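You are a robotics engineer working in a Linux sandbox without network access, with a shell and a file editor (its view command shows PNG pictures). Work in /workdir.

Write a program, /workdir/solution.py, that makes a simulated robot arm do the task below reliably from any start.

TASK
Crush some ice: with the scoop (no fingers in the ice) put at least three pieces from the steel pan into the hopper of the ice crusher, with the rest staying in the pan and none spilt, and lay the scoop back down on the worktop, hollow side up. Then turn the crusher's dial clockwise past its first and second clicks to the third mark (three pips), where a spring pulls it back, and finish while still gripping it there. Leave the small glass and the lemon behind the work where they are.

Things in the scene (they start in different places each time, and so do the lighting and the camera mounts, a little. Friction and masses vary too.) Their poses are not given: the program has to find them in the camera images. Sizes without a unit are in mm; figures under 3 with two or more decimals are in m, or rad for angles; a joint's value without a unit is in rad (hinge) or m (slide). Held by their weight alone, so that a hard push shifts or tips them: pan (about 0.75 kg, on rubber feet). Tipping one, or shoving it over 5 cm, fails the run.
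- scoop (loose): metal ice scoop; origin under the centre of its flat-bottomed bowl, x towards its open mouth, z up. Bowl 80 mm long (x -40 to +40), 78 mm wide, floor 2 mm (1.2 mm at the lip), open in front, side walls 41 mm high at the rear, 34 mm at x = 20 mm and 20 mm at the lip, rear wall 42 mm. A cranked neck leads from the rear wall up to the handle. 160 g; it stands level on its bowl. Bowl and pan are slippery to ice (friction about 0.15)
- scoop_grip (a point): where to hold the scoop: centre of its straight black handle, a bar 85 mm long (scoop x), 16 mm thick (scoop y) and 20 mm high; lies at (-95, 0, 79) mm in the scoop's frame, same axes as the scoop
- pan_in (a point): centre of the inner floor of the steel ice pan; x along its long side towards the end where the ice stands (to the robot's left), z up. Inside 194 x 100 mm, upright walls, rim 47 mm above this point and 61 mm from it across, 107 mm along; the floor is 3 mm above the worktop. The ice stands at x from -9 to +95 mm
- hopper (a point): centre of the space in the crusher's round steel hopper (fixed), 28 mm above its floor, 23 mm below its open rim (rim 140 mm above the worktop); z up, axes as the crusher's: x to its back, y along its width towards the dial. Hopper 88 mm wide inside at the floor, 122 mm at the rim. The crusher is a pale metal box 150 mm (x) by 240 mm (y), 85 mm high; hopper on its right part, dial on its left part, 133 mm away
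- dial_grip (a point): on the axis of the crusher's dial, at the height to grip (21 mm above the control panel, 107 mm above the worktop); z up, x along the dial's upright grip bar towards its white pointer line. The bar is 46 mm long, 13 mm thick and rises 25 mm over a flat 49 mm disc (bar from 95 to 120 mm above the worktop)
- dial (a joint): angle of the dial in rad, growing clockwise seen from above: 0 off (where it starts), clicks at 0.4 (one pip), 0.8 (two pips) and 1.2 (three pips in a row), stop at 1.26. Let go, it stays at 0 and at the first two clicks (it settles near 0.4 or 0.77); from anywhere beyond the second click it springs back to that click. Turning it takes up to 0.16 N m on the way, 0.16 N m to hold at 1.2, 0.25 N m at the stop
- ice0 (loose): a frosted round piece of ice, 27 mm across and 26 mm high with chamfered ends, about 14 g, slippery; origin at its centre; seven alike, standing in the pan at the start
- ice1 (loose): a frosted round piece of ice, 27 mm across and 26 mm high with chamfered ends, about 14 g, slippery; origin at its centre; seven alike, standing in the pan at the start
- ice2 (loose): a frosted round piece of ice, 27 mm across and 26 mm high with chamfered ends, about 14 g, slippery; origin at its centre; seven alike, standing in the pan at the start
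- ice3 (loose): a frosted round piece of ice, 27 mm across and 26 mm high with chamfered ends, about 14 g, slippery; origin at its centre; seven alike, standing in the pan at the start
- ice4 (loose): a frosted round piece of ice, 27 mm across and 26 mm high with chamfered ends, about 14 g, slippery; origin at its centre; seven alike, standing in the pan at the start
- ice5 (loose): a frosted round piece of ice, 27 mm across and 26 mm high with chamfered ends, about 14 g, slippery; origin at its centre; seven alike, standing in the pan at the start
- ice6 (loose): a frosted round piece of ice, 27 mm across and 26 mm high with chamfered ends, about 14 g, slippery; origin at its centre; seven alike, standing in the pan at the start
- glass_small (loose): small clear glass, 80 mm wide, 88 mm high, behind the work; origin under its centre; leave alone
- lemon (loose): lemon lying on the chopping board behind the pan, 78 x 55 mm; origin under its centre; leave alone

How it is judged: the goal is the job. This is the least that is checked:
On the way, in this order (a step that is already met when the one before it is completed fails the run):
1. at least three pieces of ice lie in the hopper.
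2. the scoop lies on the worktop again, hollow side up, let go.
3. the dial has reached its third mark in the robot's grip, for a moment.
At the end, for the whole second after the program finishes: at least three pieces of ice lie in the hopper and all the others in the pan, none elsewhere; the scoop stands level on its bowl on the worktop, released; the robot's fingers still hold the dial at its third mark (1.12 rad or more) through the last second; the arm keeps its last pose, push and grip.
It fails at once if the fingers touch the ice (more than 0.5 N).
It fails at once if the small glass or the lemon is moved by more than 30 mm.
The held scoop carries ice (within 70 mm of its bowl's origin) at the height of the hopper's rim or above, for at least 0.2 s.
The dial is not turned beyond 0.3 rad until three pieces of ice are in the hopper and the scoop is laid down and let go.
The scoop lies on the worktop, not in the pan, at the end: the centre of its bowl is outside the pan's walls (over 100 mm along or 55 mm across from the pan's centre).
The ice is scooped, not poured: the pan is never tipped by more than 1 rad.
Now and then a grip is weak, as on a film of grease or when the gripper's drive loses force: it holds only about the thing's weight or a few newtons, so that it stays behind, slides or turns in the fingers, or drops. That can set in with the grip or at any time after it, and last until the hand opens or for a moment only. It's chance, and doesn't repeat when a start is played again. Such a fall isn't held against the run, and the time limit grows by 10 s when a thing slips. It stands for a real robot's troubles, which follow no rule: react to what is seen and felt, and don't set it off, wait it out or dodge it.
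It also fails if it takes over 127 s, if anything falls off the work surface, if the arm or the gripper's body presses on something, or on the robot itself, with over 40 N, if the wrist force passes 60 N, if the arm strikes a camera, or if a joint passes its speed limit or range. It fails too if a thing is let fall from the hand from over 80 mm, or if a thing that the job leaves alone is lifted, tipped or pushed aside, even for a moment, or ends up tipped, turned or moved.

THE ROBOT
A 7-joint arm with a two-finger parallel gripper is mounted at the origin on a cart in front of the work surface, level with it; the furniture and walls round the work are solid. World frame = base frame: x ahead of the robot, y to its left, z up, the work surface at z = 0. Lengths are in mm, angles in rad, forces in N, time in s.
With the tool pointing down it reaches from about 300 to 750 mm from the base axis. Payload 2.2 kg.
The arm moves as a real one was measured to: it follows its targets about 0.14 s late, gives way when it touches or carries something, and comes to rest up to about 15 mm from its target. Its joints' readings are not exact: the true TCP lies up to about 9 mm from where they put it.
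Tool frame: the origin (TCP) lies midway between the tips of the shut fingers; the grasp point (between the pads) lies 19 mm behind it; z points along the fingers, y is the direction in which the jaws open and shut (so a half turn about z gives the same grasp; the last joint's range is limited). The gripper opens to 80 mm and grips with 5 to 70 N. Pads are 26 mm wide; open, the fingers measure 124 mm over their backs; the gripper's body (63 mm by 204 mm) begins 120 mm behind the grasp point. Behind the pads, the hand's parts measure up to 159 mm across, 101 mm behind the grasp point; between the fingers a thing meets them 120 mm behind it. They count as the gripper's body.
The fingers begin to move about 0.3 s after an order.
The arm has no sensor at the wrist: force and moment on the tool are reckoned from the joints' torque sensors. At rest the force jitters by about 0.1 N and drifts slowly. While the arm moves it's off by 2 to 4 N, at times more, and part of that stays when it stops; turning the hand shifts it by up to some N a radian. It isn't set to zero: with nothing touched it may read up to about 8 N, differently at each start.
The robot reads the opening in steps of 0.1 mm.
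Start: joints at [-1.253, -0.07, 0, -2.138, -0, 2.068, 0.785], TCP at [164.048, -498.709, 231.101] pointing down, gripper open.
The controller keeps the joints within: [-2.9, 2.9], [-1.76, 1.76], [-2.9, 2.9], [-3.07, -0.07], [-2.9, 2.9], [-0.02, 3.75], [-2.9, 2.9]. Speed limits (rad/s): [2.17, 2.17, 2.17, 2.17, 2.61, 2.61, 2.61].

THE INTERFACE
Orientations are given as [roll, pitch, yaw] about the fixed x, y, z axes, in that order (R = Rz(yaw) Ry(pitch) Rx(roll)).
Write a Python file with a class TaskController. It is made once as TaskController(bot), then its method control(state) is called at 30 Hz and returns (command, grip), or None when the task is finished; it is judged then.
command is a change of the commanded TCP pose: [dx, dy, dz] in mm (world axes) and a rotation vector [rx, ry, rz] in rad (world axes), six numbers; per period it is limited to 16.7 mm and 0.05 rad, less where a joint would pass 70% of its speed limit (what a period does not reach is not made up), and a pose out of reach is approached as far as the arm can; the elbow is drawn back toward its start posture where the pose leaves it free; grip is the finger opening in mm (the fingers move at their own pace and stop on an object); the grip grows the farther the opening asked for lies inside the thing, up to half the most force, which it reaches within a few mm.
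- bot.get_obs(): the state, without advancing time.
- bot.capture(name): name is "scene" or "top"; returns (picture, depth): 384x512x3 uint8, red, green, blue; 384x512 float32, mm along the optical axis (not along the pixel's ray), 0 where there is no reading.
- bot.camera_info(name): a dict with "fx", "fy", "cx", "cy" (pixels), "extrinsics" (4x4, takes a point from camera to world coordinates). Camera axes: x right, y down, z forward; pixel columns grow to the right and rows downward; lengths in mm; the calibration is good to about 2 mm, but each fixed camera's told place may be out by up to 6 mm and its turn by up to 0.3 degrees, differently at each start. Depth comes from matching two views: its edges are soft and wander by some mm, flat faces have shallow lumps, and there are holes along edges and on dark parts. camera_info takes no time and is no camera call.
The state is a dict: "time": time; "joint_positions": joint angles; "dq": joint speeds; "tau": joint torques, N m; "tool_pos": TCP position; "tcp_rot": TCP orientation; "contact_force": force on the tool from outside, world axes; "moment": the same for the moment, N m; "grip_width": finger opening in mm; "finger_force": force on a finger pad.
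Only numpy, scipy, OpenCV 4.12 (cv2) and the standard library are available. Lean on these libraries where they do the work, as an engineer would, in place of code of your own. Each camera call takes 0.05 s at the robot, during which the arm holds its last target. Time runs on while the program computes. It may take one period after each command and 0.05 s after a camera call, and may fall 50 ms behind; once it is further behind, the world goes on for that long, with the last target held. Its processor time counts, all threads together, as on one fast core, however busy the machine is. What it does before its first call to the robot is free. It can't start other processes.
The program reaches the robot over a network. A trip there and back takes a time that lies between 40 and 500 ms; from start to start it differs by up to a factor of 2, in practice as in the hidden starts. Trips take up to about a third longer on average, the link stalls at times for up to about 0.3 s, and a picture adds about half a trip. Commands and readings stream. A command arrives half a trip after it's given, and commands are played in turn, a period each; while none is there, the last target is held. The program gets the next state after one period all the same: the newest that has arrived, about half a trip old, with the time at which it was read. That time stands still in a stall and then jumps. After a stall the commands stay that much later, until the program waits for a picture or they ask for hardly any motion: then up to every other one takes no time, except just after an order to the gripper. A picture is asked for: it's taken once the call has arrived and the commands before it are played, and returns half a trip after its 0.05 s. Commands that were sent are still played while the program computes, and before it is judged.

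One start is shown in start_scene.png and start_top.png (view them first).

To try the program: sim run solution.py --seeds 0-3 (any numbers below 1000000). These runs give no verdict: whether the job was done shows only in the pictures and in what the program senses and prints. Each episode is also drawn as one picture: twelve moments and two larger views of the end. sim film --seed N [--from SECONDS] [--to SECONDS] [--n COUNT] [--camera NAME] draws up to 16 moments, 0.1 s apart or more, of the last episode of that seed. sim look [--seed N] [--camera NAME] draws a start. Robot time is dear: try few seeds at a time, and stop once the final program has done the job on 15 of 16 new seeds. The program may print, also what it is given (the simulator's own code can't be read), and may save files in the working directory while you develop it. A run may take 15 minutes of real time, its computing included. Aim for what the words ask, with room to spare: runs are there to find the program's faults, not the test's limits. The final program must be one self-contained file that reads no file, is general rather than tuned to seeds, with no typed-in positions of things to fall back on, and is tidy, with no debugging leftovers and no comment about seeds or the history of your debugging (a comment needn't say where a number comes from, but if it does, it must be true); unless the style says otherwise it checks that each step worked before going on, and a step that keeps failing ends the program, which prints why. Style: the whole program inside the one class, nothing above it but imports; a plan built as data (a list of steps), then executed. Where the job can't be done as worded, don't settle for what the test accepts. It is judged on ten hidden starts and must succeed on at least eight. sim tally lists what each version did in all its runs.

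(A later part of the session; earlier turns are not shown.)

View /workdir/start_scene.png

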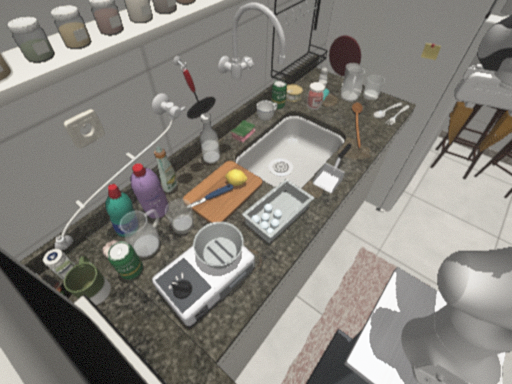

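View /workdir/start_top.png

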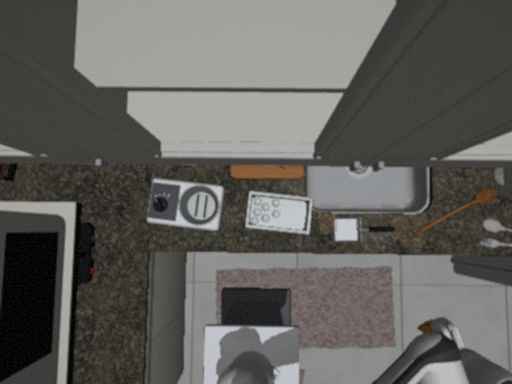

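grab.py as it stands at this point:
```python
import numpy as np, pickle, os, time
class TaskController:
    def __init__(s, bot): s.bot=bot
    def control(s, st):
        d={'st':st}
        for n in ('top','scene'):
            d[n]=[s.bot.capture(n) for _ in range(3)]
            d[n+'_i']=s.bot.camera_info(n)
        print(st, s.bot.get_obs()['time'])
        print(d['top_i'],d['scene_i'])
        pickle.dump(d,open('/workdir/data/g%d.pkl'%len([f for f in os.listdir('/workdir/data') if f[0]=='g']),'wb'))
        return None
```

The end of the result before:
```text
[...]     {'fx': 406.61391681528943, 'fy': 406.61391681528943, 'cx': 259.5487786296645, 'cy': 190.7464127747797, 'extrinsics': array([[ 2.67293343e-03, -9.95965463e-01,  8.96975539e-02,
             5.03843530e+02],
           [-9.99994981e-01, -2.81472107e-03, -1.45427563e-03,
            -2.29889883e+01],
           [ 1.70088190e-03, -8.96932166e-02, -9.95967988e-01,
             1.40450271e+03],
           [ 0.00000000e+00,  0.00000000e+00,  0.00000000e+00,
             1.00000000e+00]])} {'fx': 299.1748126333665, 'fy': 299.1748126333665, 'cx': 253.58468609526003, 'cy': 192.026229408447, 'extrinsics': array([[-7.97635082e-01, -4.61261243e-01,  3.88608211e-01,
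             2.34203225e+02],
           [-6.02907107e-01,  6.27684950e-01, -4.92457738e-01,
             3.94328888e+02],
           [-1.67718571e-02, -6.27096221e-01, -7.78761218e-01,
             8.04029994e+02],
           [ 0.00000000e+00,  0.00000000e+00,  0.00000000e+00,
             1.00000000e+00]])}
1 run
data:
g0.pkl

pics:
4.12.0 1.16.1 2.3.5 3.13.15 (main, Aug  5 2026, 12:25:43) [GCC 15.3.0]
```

```bash
cd /workdir; sed -i 's/^        print.*$//' grab.py; sim run grab.py --seeds 1-7; ls data pics
cat > viz.py <<'E'
import numpy as np, cv2, pickle,sys
def cloud(d,i):
    v,u=np.mgrid[:384,:512]
    P=np.stack([(u-i['cx'])/i['fx']*d,(v-i['cy'])/i['fy']*d,d],-1)
    E=i['extrinsics']; return P@E[:3,:3].T+E[:3,3]
if __name__=='__main__':
  rows=[]
  for k in map(int,sys.argv[1:]):
    d=pickle.load(open(f'data/g{k}.pkl','rb'))
    im,de=d['top'][0]; W=cloud(de,d['top_i'])
    h=cv2.applyColorMap(np.clip((W[...,2]+10)*1.6,0,255).astype('u1'),cv2.COLORMAP_TURBO); h[de==0]=0
    f=lambda a:cv2.resize(a[150:270,120:420],None,fx=5,fy=5,interpolation=cv2.INTER_NEAREST)
    rows+= [f(im[...,::-1]),f(h)]
    im,de=d['scene'][0]; W=cloud(de,d['scene_i'])
    h=cv2.applyColorMap(np.clip((W[...,2]+10)*1.6,0,255).astype('u1'),cv2.COLORMAP_TURBO); h[de==0]=0
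    f=lambda a:cv2.resize(a[130:340,130:380],None,fx=3,fy=3,interpolation=cv2.INTER_NEAREST)
    rows+=[np.hstack([f(im[...,::-1]),f(h)])]
  cv2.imwrite('v.png',np.vstack(rows))
E
python3 viz.py 0
```

View /workdir/v.png

```text
seed 1: ran (4.62 s)
  peaks (forces smoothed over 0.04 s; joint_speed as a share of its limit): {'wrist_N': 0.05, 'joint_speed': 0.0}
seed 2: ran (4.71 s)
  peaks (forces smoothed over 0.04 s; joint_speed as a share of its limit): {'wrist_N': 0.05, 'joint_speed': 0.0}
seed 3: ran (3.93 s)
  peaks (forces smoothed over 0.04 s; joint_speed as a share of its limit): {'wrist_N': 0.05, 'joint_speed': 0.0}
seed 4: ran (4.17 s)
  peaks (forces smoothed over 0.04 s; joint_speed as a share of its limit): {'wrist_N': 0.05, 'joint_speed': 0.0}
seed 5: ran (3.71 s)
  peaks (forces smoothed over 0.04 s; joint_speed as a share of its limit): {'wrist_N': 0.05, 'joint_speed': 0.0}
seed 6: ran (4.39 s)
  peaks (forces smoothed over 0.04 s; joint_speed as a share of its limit): {'wrist_N': 0.05, 'joint_speed': 0.0}
seed 7: ran (4.88 s)
  peaks (forces smoothed over 0.04 s; joint_speed as a share of its limit): {'wrist_N': 0.05, 'joint_speed': 0.0}
7 run
data:
g0.pkl
g1.pkl
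g2.pkl
g3.pkl
g4.pkl
g5.pkl
g6.pkl
g7.pkl

pics:
```

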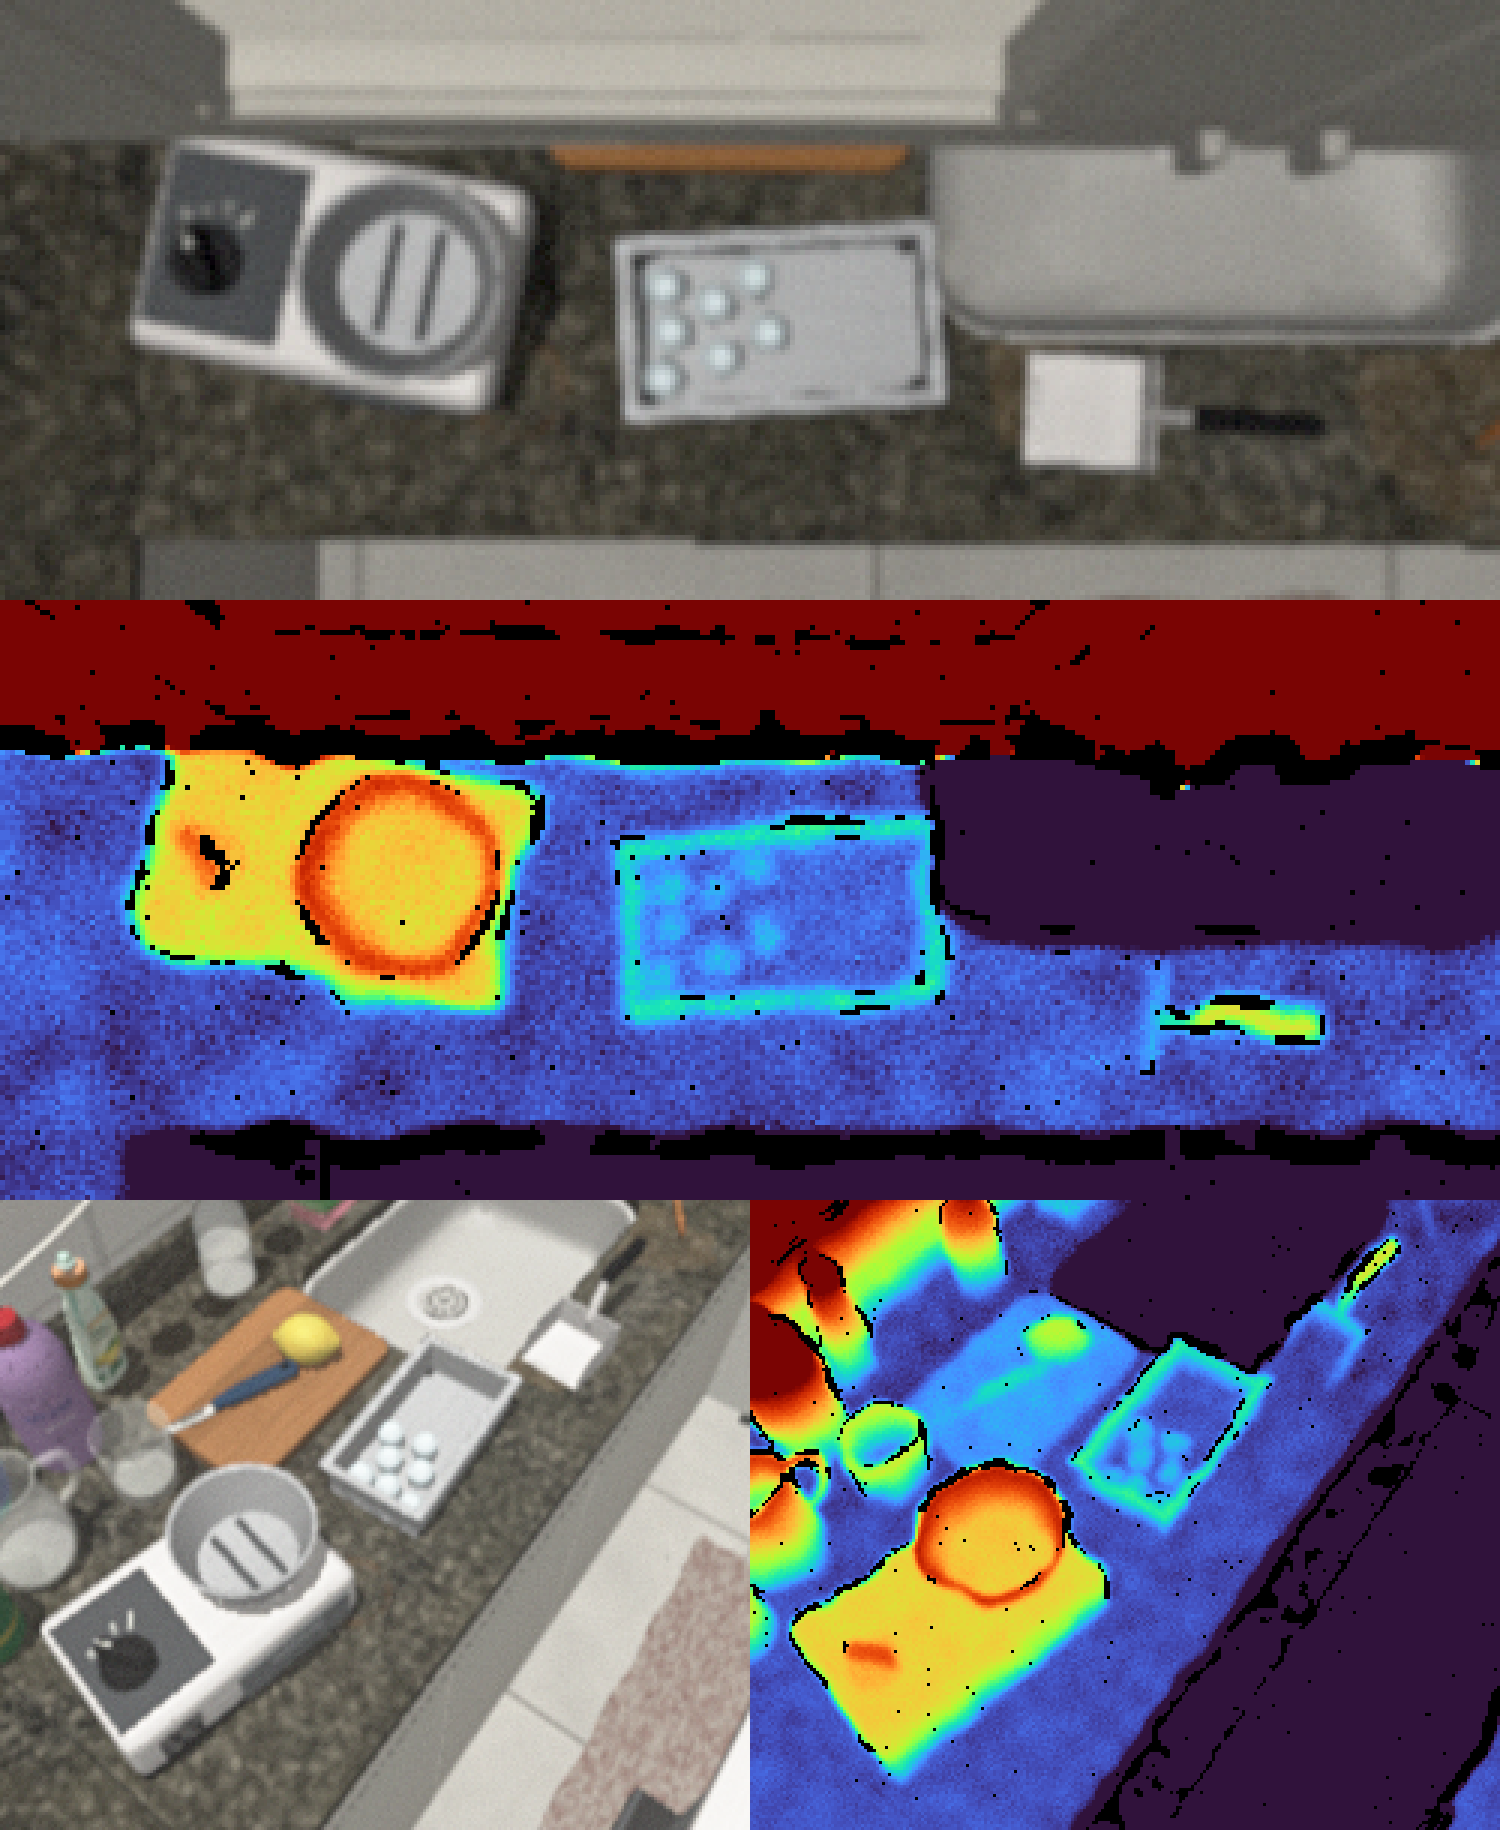

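```bash
cd /workdir; cat > v2.py <<'E'
import numpy as np, cv2, pickle,sys
from viz import cloud
rows=[]
for k in range(8):
    d=pickle.load(open(f'data/g{k}.pkl','rb'))
    im,de=d['top'][0]
    a=cv2.resize(im[150:270,120:420,::-1],None,fx=3,fy=3,interpolation=cv2.INTER_CUBIC)
    rows.append(a)
    print(k,d['top_i']['extrinsics'][:3,3].round(),d['scene_i']['extrinsics'][:3,3].round(), d['top_i']['fx'], d['st']['tool_pos'])
    for n in('top','scene'):
        a,b=d[n][0][1],d[n][1][1]; m=(a>0)&(b>0); print(n,np.median(np.abs(a-b)[m]),np.std(d[n][0][0].astype(float)-d[n][1][0]))
cv2.imwrite('v.png',np.vstack([np.hstack(rows[i:i+2]) for i in range(0,8,2)]))
rows=[]
for k in range(8):
    d=pickle.load(open(f'data/g{k}.pkl','rb'))
    rows.append(d['scene'][0][0][...,::-1])
cv2.imwrite('v2.png',np.vstack([np.hstack(rows[i:i+4]) for i in range(0,8,4)]))
E
python3 v2.py
```

View /workdir/v.png

View /workdir/v2.png

```text
0 [ 504.  -23. 1405.] [234. 394. 804.] 406.61391681528943 [ 164.03417037 -498.64713386  231.27924856]
top 2.0776672 3.775594752082476
scene 2.2389069 3.4525359289620754
1 [ 505.  -42. 1424.] [239. 406. 817.] 406.61391681528943 [ 164.03619635 -498.64955642  231.27738806]
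top 2.150879 3.7740972157793444
scene 2.2709045 3.8165954676786282
2 [ 490.  -41. 1429.] [230. 394. 813.] 406.61391681528943 [ 164.03960077 -498.65120908  231.27783493]
top 2.1950684 3.7466263173146124
scene 2.3024902 3.7649117396351706
3 [ 504.  -34. 1400.] [250. 413. 807.] 406.61391681528943 [ 164.03401873 -498.64912816  231.2750391 ]
top 2.0822754 3.7846457566374356
scene 2.2437134 3.5560040439434975
4 [ 506.  -35. 1397.] [246. 417. 828.] 406.61391681528943 [ 164.03692756 -498.65117709  231.27897639]
top 2.0649414 3.6755001530556264
scene 2.236557 3.628802474734522
5 [ 480.  -35. 1427.] [241. 422. 805.] 406.61391681528943 [ 164.03471134 -498.64400109  231.27521058]
top 2.137268 3.7386578103688772
scene 2.2531738 3.752287960901897
6 [ 488.  -54. 1428.] [252. 422. 829.] 406.61391681528943 [ 164.02999855 -498.65337331  231.28003266]
top 2.1628265 3.759243037124299
scene 2.2489014 3.5451646596910695
7 [ 505.  -25. 1397.] [220. 401. 801.] 406.61391681528943 [ 164.02996159 -498.64448793  231.27092048]
top 2.1108093 3.8537131518435044
scene 2.2944336 3.6038278751438235
```

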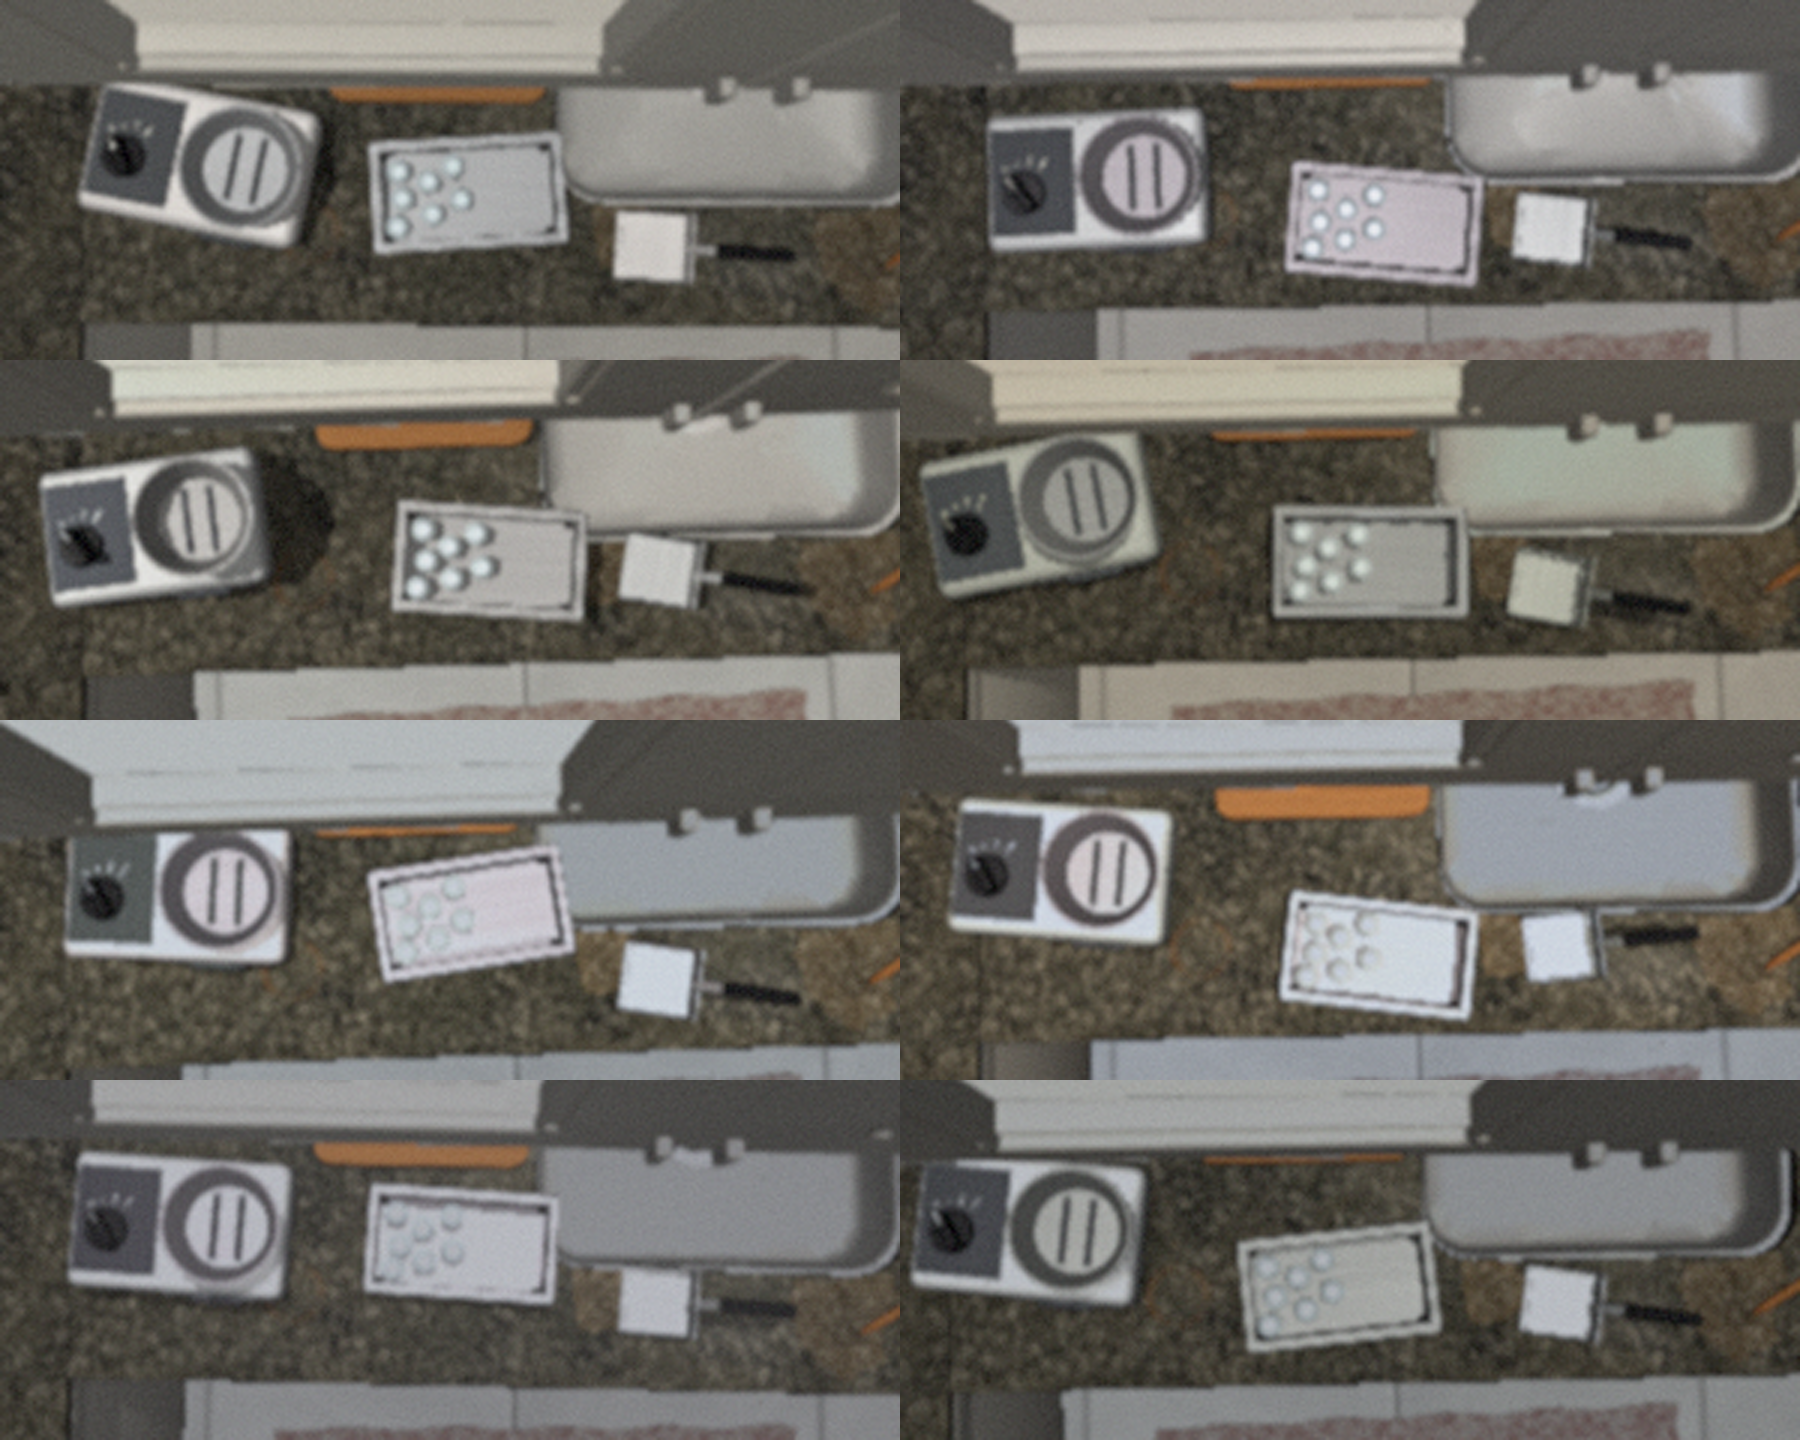

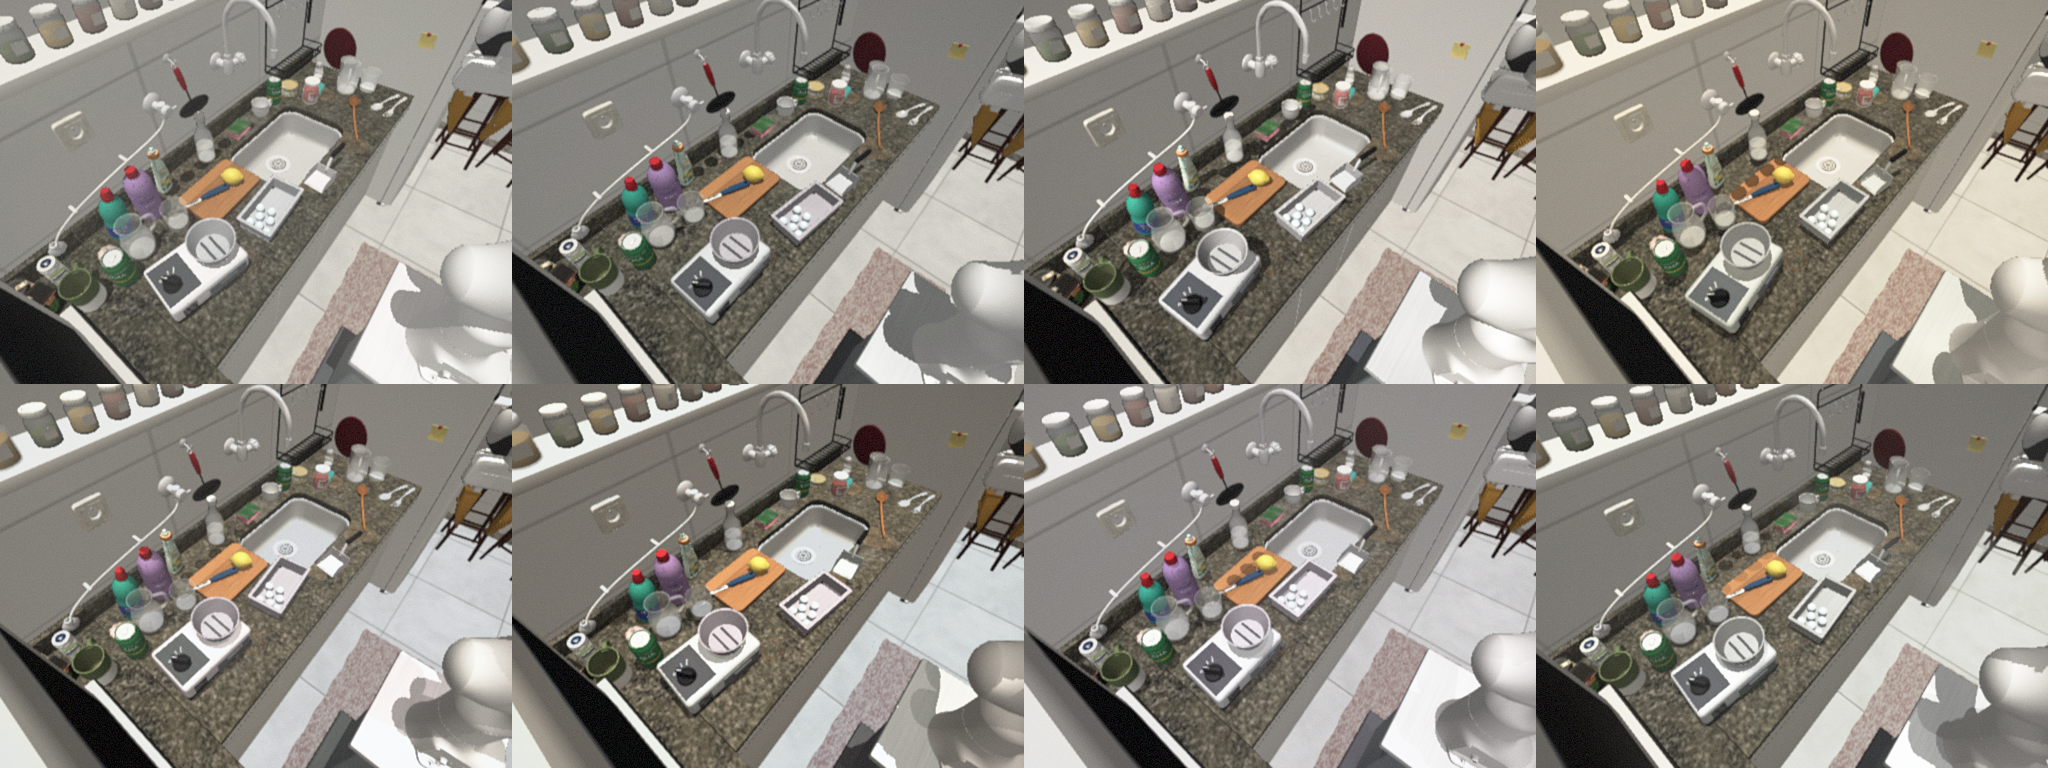

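```bash
cd /workdir; sim look --seed 0 --camera xx; sim look --seed 0; ls -la pics; cat > v3.py <<'E'
import numpy as np, cv2, pickle,sys
rows=[]
for k in (0,2,4,5):
    d=pickle.load(open(f'data/g{k}.pkl','rb'))
    r=[]
    for n in('top','scene'):
        im=np.mean([c[0] for c in d[n]],0).astype('u1')
        i=d[n+'_i'];E=np.linalg.inv(i['extrinsics']);p=E[:3]@[430,-340,30,1]
        u,v=int(i['fx']*p[0]/p[2]+i['cx']),int(i['fy']*p[1]/p[2]+i['cy'])
        r.append(cv2.resize(im[v-35:v+35,u-45:u+45,::-1],None,fx=6,fy=6,interpolation=cv2.INTER_CUBIC))
    rows.append(np.vstack(r))
cv2.imwrite('v.png',np.hstack(rows))
E
python3 v3.py
```

View /workdir/v.png

```text
picture: /workdir/pics/look_2.png
total 356
drwxr-xr-x 2 agent agent   4096 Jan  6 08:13 .
drwxr-xr-x 4 agent agent   4096 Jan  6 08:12 ..
-rw-r--r-- 1 agent agent 354415 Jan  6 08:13 look_2.png
refused: cameras: scene, top
```

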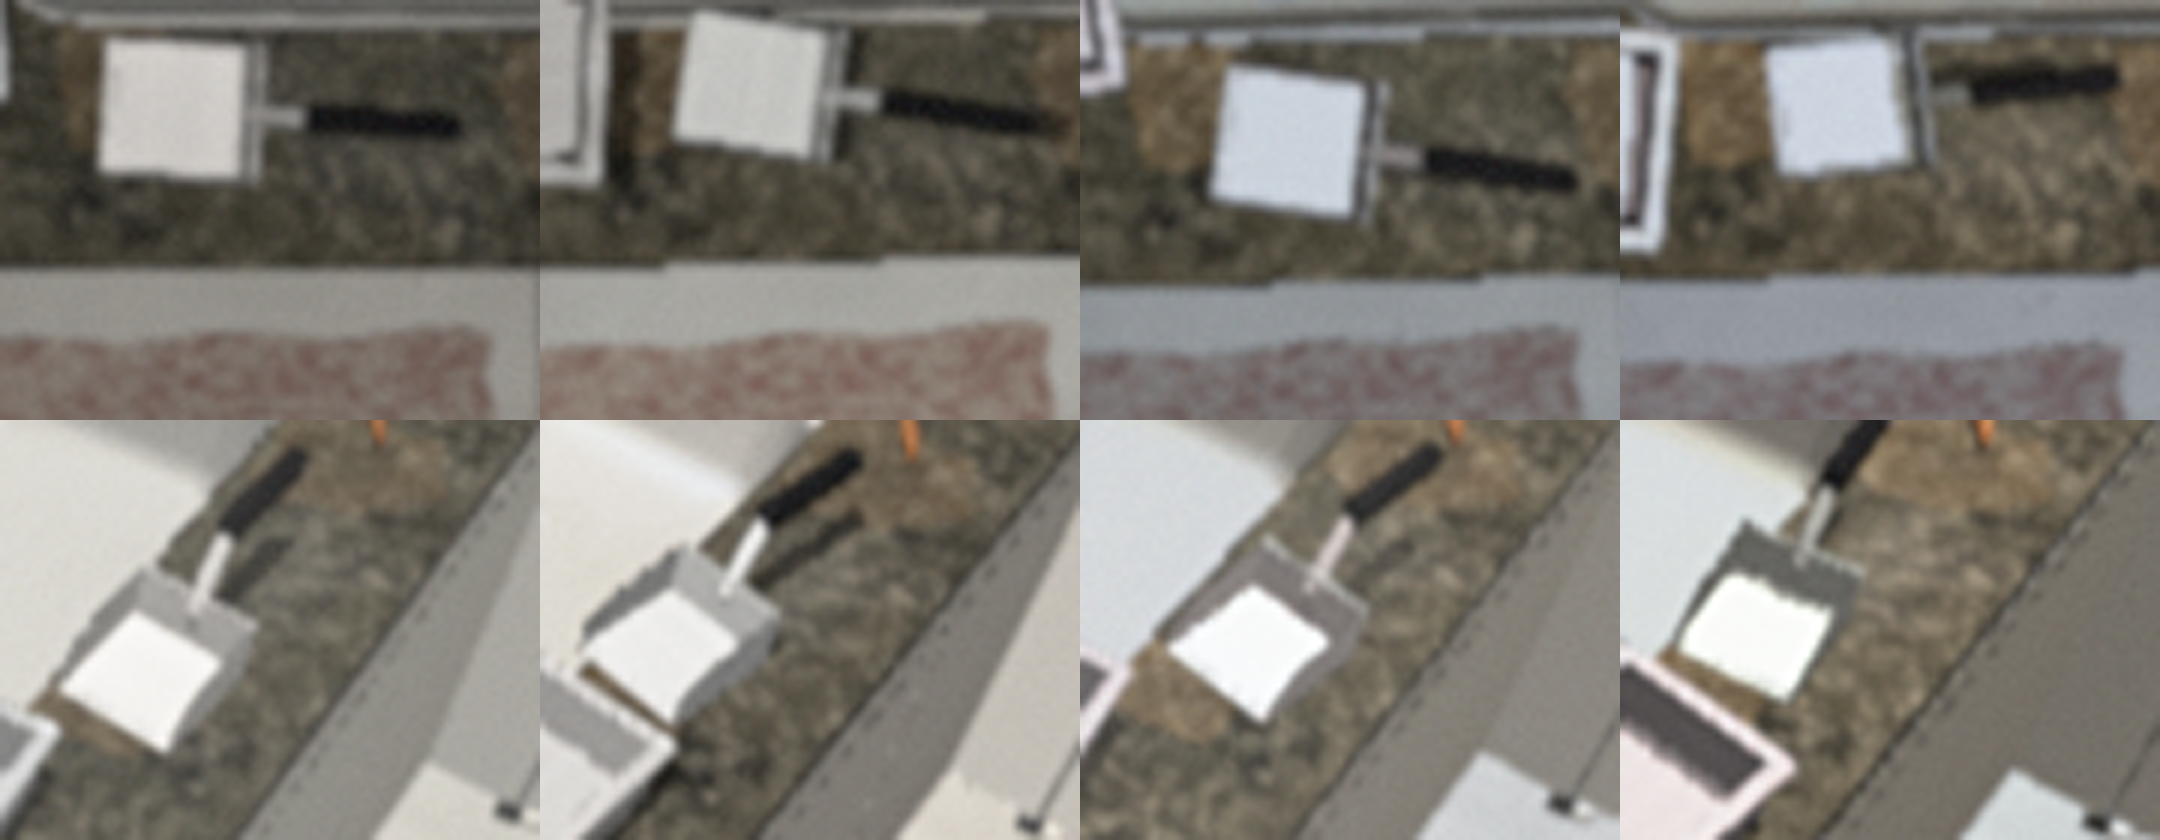

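```bash
cd /workdir; cat > p0.py <<'E'
import numpy as np, cv2, pickle,time
from viz import cloud
from scipy.spatial.transform import Rotation as Ro
C=4.;X0,Y0,NX,NY=260,-620,110,290
def hmap(W,ok):
    P=W[ok]; i=((P[:,0]-X0)/C+.5).astype(int); j=((P[:,1]-Y0)/C+.5).astype(int)
    m=(i>=0)&(i<NX)&(j>=0)&(j<NY)&(P[:,2]<200)
    H=np.full((NX,NY),-99,'f4'); np.maximum.at(H,(i[m],j[m]),P[m,2]); 
    H=np.where(H==-99,cv2.dilate(H,np.ones((3,3))),H)
    return np.clip(H,0,150)
def pan(x,y):
    o=np.maximum(abs(x)-107,abs(y)-61)
    return np.where(o>0,0,np.where(o>-12,45,8)),o<14
def cru(x,y):
    o=np.maximum(abs(x)-75,abs(y)-120); r=np.hypot(x,y+55)
    return np.where(o>0,0,np.where((r>48)&(r<63),130,87)),o<14
def sco(x,y):
    h=(abs(x+95)<43)&(abs(y)<9); w=(abs(x+42)<5)&(abs(y)<39); n=(x<-40)&(x>-55)&(abs(y)<6)
    return np.where(h,80,np.where(n,50,np.where(w,25,0))),(abs(y)<42)&(x>-155)&(x<45)
def find(H,f,R,yaws):
    g=np.arange(-R,R+1)*C; x,y=np.meshgrid(g,g,indexing='ij'); Hp=cv2.copyMakeBorder(H,R,R,R,R,0)
    best=[]
    for a in yaws:
        t,m=f(np.cos(a)*x+np.sin(a)*y,-np.sin(a)*x+np.cos(a)*y)
        s=cv2.matchTemplate(Hp,t.astype('f4'),cv2.TM_SQDIFF,mask=m.astype('f4'))/((t*t*m).sum())
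        v,_,l,_=cv2.minMaxLoc(s); best.append((v,X0+l[1]*C,Y0+l[0]*C,a))
    return min(best)
if __name__=='__main__':
  out={};Hs=[]
  for k in range(8):
    d=pickle.load(open(f'data/g{k}.pkl','rb'))
    de=d['top'][0][1];W=cloud(de,d['top_i']);H=hmap(W,de>0);Hs.append(H)
    t=time.time()
    r=[find(H,pan,36,np.arange(0,np.pi,.06)),find(H,cru,42,np.arange(-1,1,.06)),find(H,sco,42,np.arange(0,2*np.pi,.08))]
    print(k,np.round(r,2).tolist(),time.time()-t); out[k]=r
    for n in('top','scene'):
        de=d[n][0][1];W=cloud(de,d[n+'_i']);P=W[(de>0)&(abs(W[...,2])<16)&(W[...,0]>390)&(W[...,0]<650)&(abs(W[...,1])<550)]
        A=np.c_[(P[:,0]-480)/1000,P[:,1]/1000,np.ones(len(P))];c=np.linalg.lstsq(A,P[:,2])[0];print('   ',n,c.round(1),np.std(A@c-P[:,2]).round(1))
  pickle.dump(out,open('data/coarse.pkl','wb'))
  cv2.imwrite('v.png',cv2.resize(cv2.applyColorMap((np.vstack([np.hstack(Hs[i:i+2]) for i in range(0,8,2)])*1.7).astype('u1'),cv2.COLORMAP_TURBO),None,fx=3,fy=3))
E
python3 p0.py
```

View /workdir/v.png

```text
0 [[0.43, 552.0, -80.0, 1.62], [0.09, 580.0, 220.0, -0.1], [0.39, 496.0, -300.0, 1.44]] 0.8614296913146973
    top [15.9 -1.   3.9] 4.8
    scene [11.2  2.2  3.5] 3.0
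1 [[0.32, 492.0, -108.0, 1.5], [0.07, 544.0, 212.0, 0.02], [0.24, 472.0, -500.0, 4.72]] 0.8183584213256836
    top [-0.9 -4.6 -1.4] 5.6
    scene [ 8.5 -5.5 -1.6] 4.0
2 [[0.44, 520.0, -112.0, 1.5], [0.09, 568.0, 260.0, 0.08], [0.36, 468.0, -504.0, 4.48]] 0.8570897579193115
    top [10.   1.1  3.6] 4.8
    scene [18.   1.3 -4.3] 4.4
3 [[0.44, 504.0, -96.0, 1.5], [0.1, 564.0, 268.0, 0.14], [0.28, 484.0, -312.0, 1.28]] 1.213151454925537
    top [-1.4  2.   1.6] 5.1
    scene [12.9 -0.1 -3.8] 4.4
4 [[0.35, 552.0, -100.0, 1.74], [0.15, 576.0, 224.0, -0.04], [0.27, 480.0, -316.0, 1.28]] 1.1826574802398682
    top [19.5 -3.9 -6.1] 5.7
    scene [14.5 -1.7  1.5] 3.5
5 [[0.48, 492.0, -108.0, 1.44], [0.08, 588.0, 248.0, -0.1], [0.33, 504.0, -520.0, 4.72]] 1.2196595668792725
    top [5.4 0.1 6.4] 4.7
    scene [ 8.9 -4.5 -4.1] 4.3
6 [[0.44, 560.0, -96.0, 1.56], [0.08, 572.0, 224.0, -0.04], [0.35, 508.0, -328.0, 1.44]] 1.2439301013946533
    top [16.3 -2.9  4.7] 4.7
    scene [20.5 -1.7  2.9] 3.3
7 [[0.37, 512.0, -80.0, 1.68], [0.11, 572.0, 256.0, -0.04], [0.23, 492.0, -344.0, 1.36]] 1.1291656494140625
    top [11.2 -1.  -2.4] 5.4
    scene [14.4 -2.7 -6.8] 5.0
```

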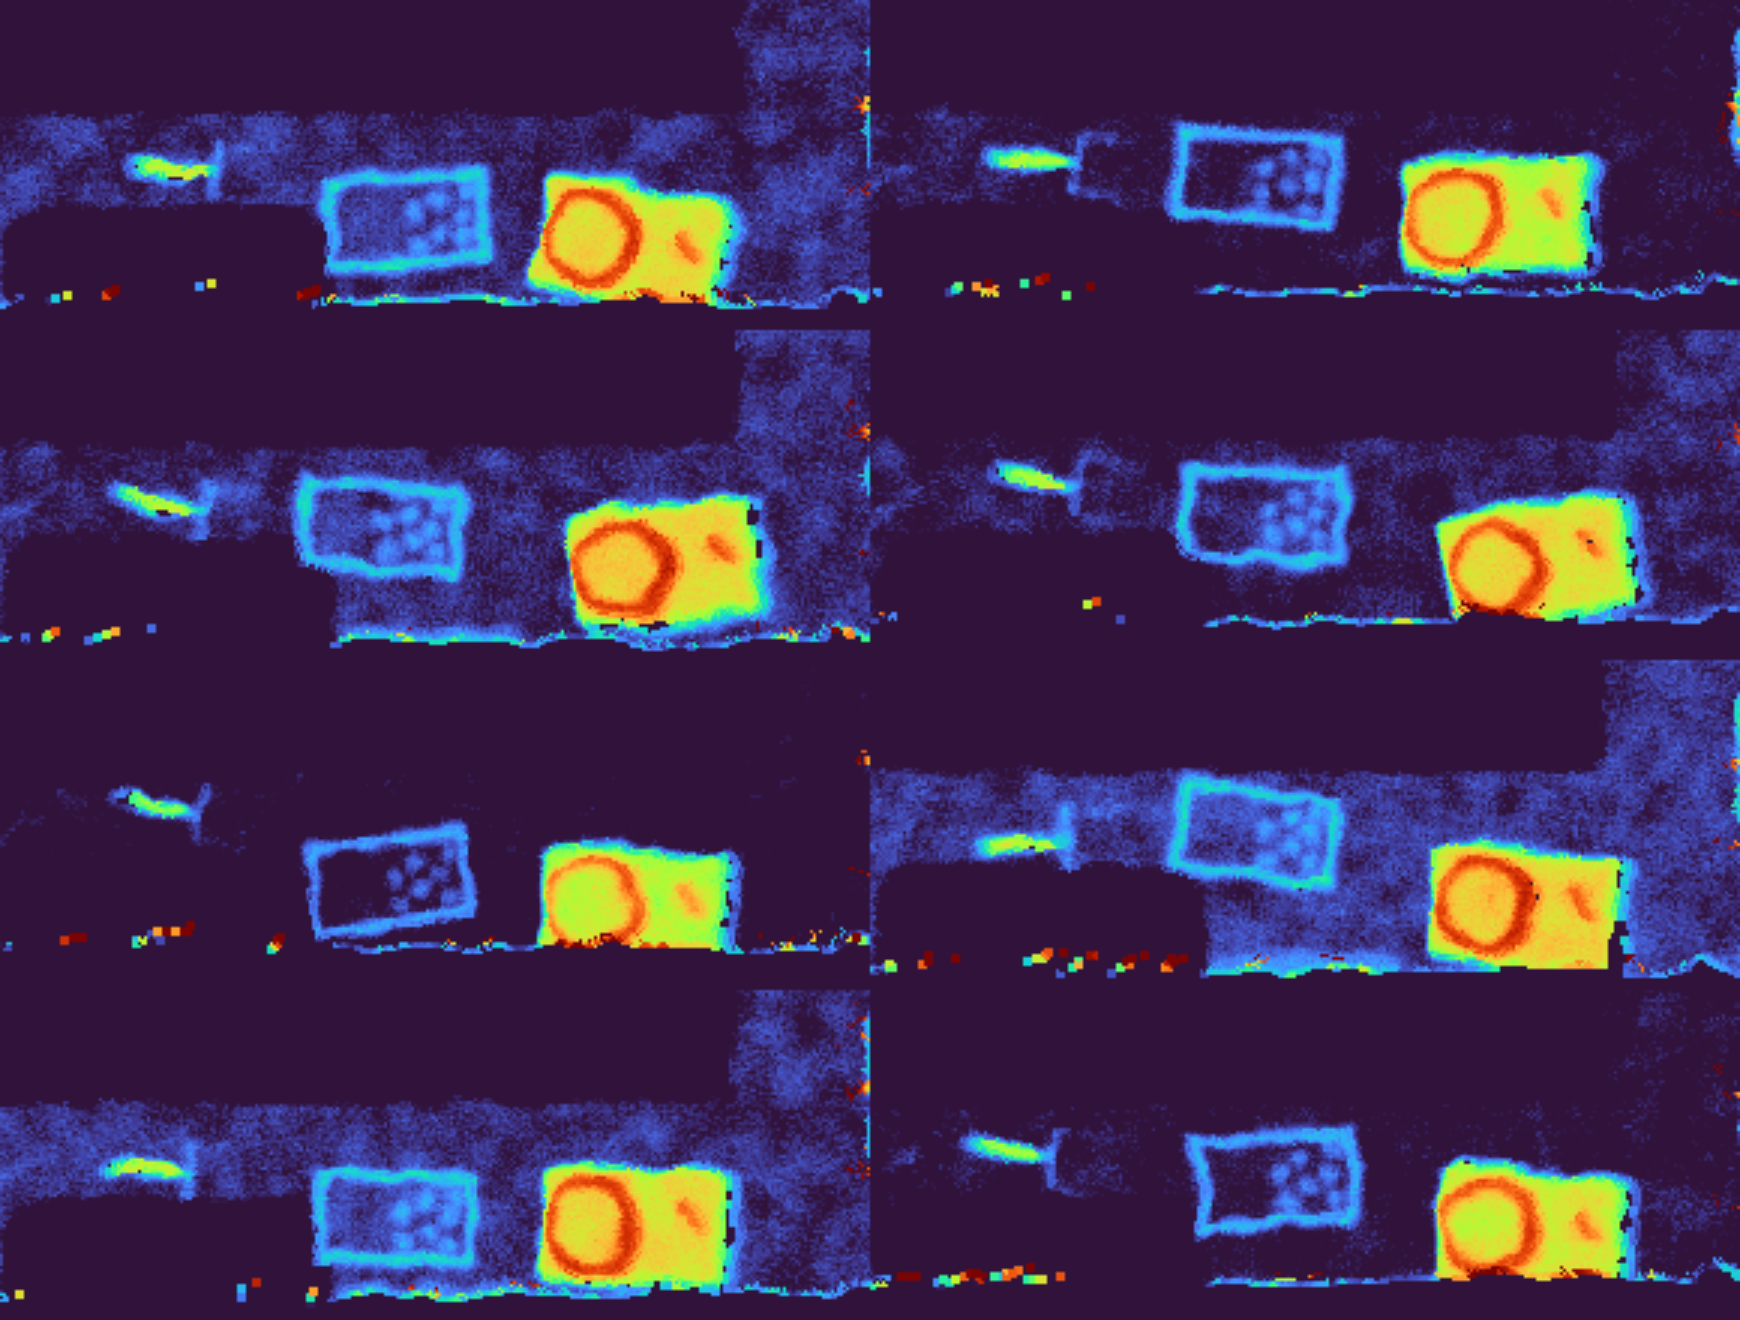

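```bash
cd /workdir; cat > p1.py <<'E'
import numpy as np, cv2, pickle
co=pickle.load(open('data/coarse.pkl','rb'))
def rect(im,i,pose,z,hx,hy,s=3):
    x,y=np.meshgrid(np.arange(hx*s,-hx*s,-1)/s,np.arange(hy*s,-hy*s,-1)/s,indexing='ij')
    a=pose[2];P=np.stack([pose[0]+np.cos(a)*x-np.sin(a)*y,pose[1]+np.sin(a)*x+np.cos(a)*y,z+0*x],-1)
    E=np.linalg.inv(i['extrinsics']);p=P@E[:3,:3].T+E[:3,3]
    return cv2.remap(im,(i['fx']*p[...,0]/p[...,2]+i['cx']).astype('f4'),(i['fy']*p[...,1]/p[...,2]+i['cy']).astype('f4'),cv2.INTER_CUBIC)
outs=[]
for n in('top','scene'):
  acc=[];ref=None
  for k in (1,0,2,3,5,6,7,4):
    d=pickle.load(open(f'data/g{k}.pkl','rb'))
    im=np.mean([c[0] for c in d[n]],0).mean(-1).astype('f4')
    r=rect(im,d[n+'_i'],co[k][1][1:],86,100,150)
    if ref is None: ref=r
    M=np.eye(2,3,dtype='f4');mask=np.zeros(r.shape,'u1');mask[70:540,60:(840 if n=='top' else 420)]=1
    for b in (31,5): _,M=cv2.findTransformECC(ref,r,M,cv2.MOTION_EUCLIDEAN,(3,100,1e-6),mask,b)
    acc.append(cv2.warpAffine(r,M,r.shape[::-1],flags=cv2.WARP_INVERSE_MAP|1))
  o=np.clip(np.mean(acc,0),0,255); o=cv2.cvtColor((255*(o/255)**.7).astype('u1'),cv2.COLOR_GRAY2BGR)
  outs.append(o)
cv2.imwrite('v.png',cv2.resize(np.vstack(outs),None,fx=5/3,fy=5/3))
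E
python3 p1.py
```

View /workdir/v.png

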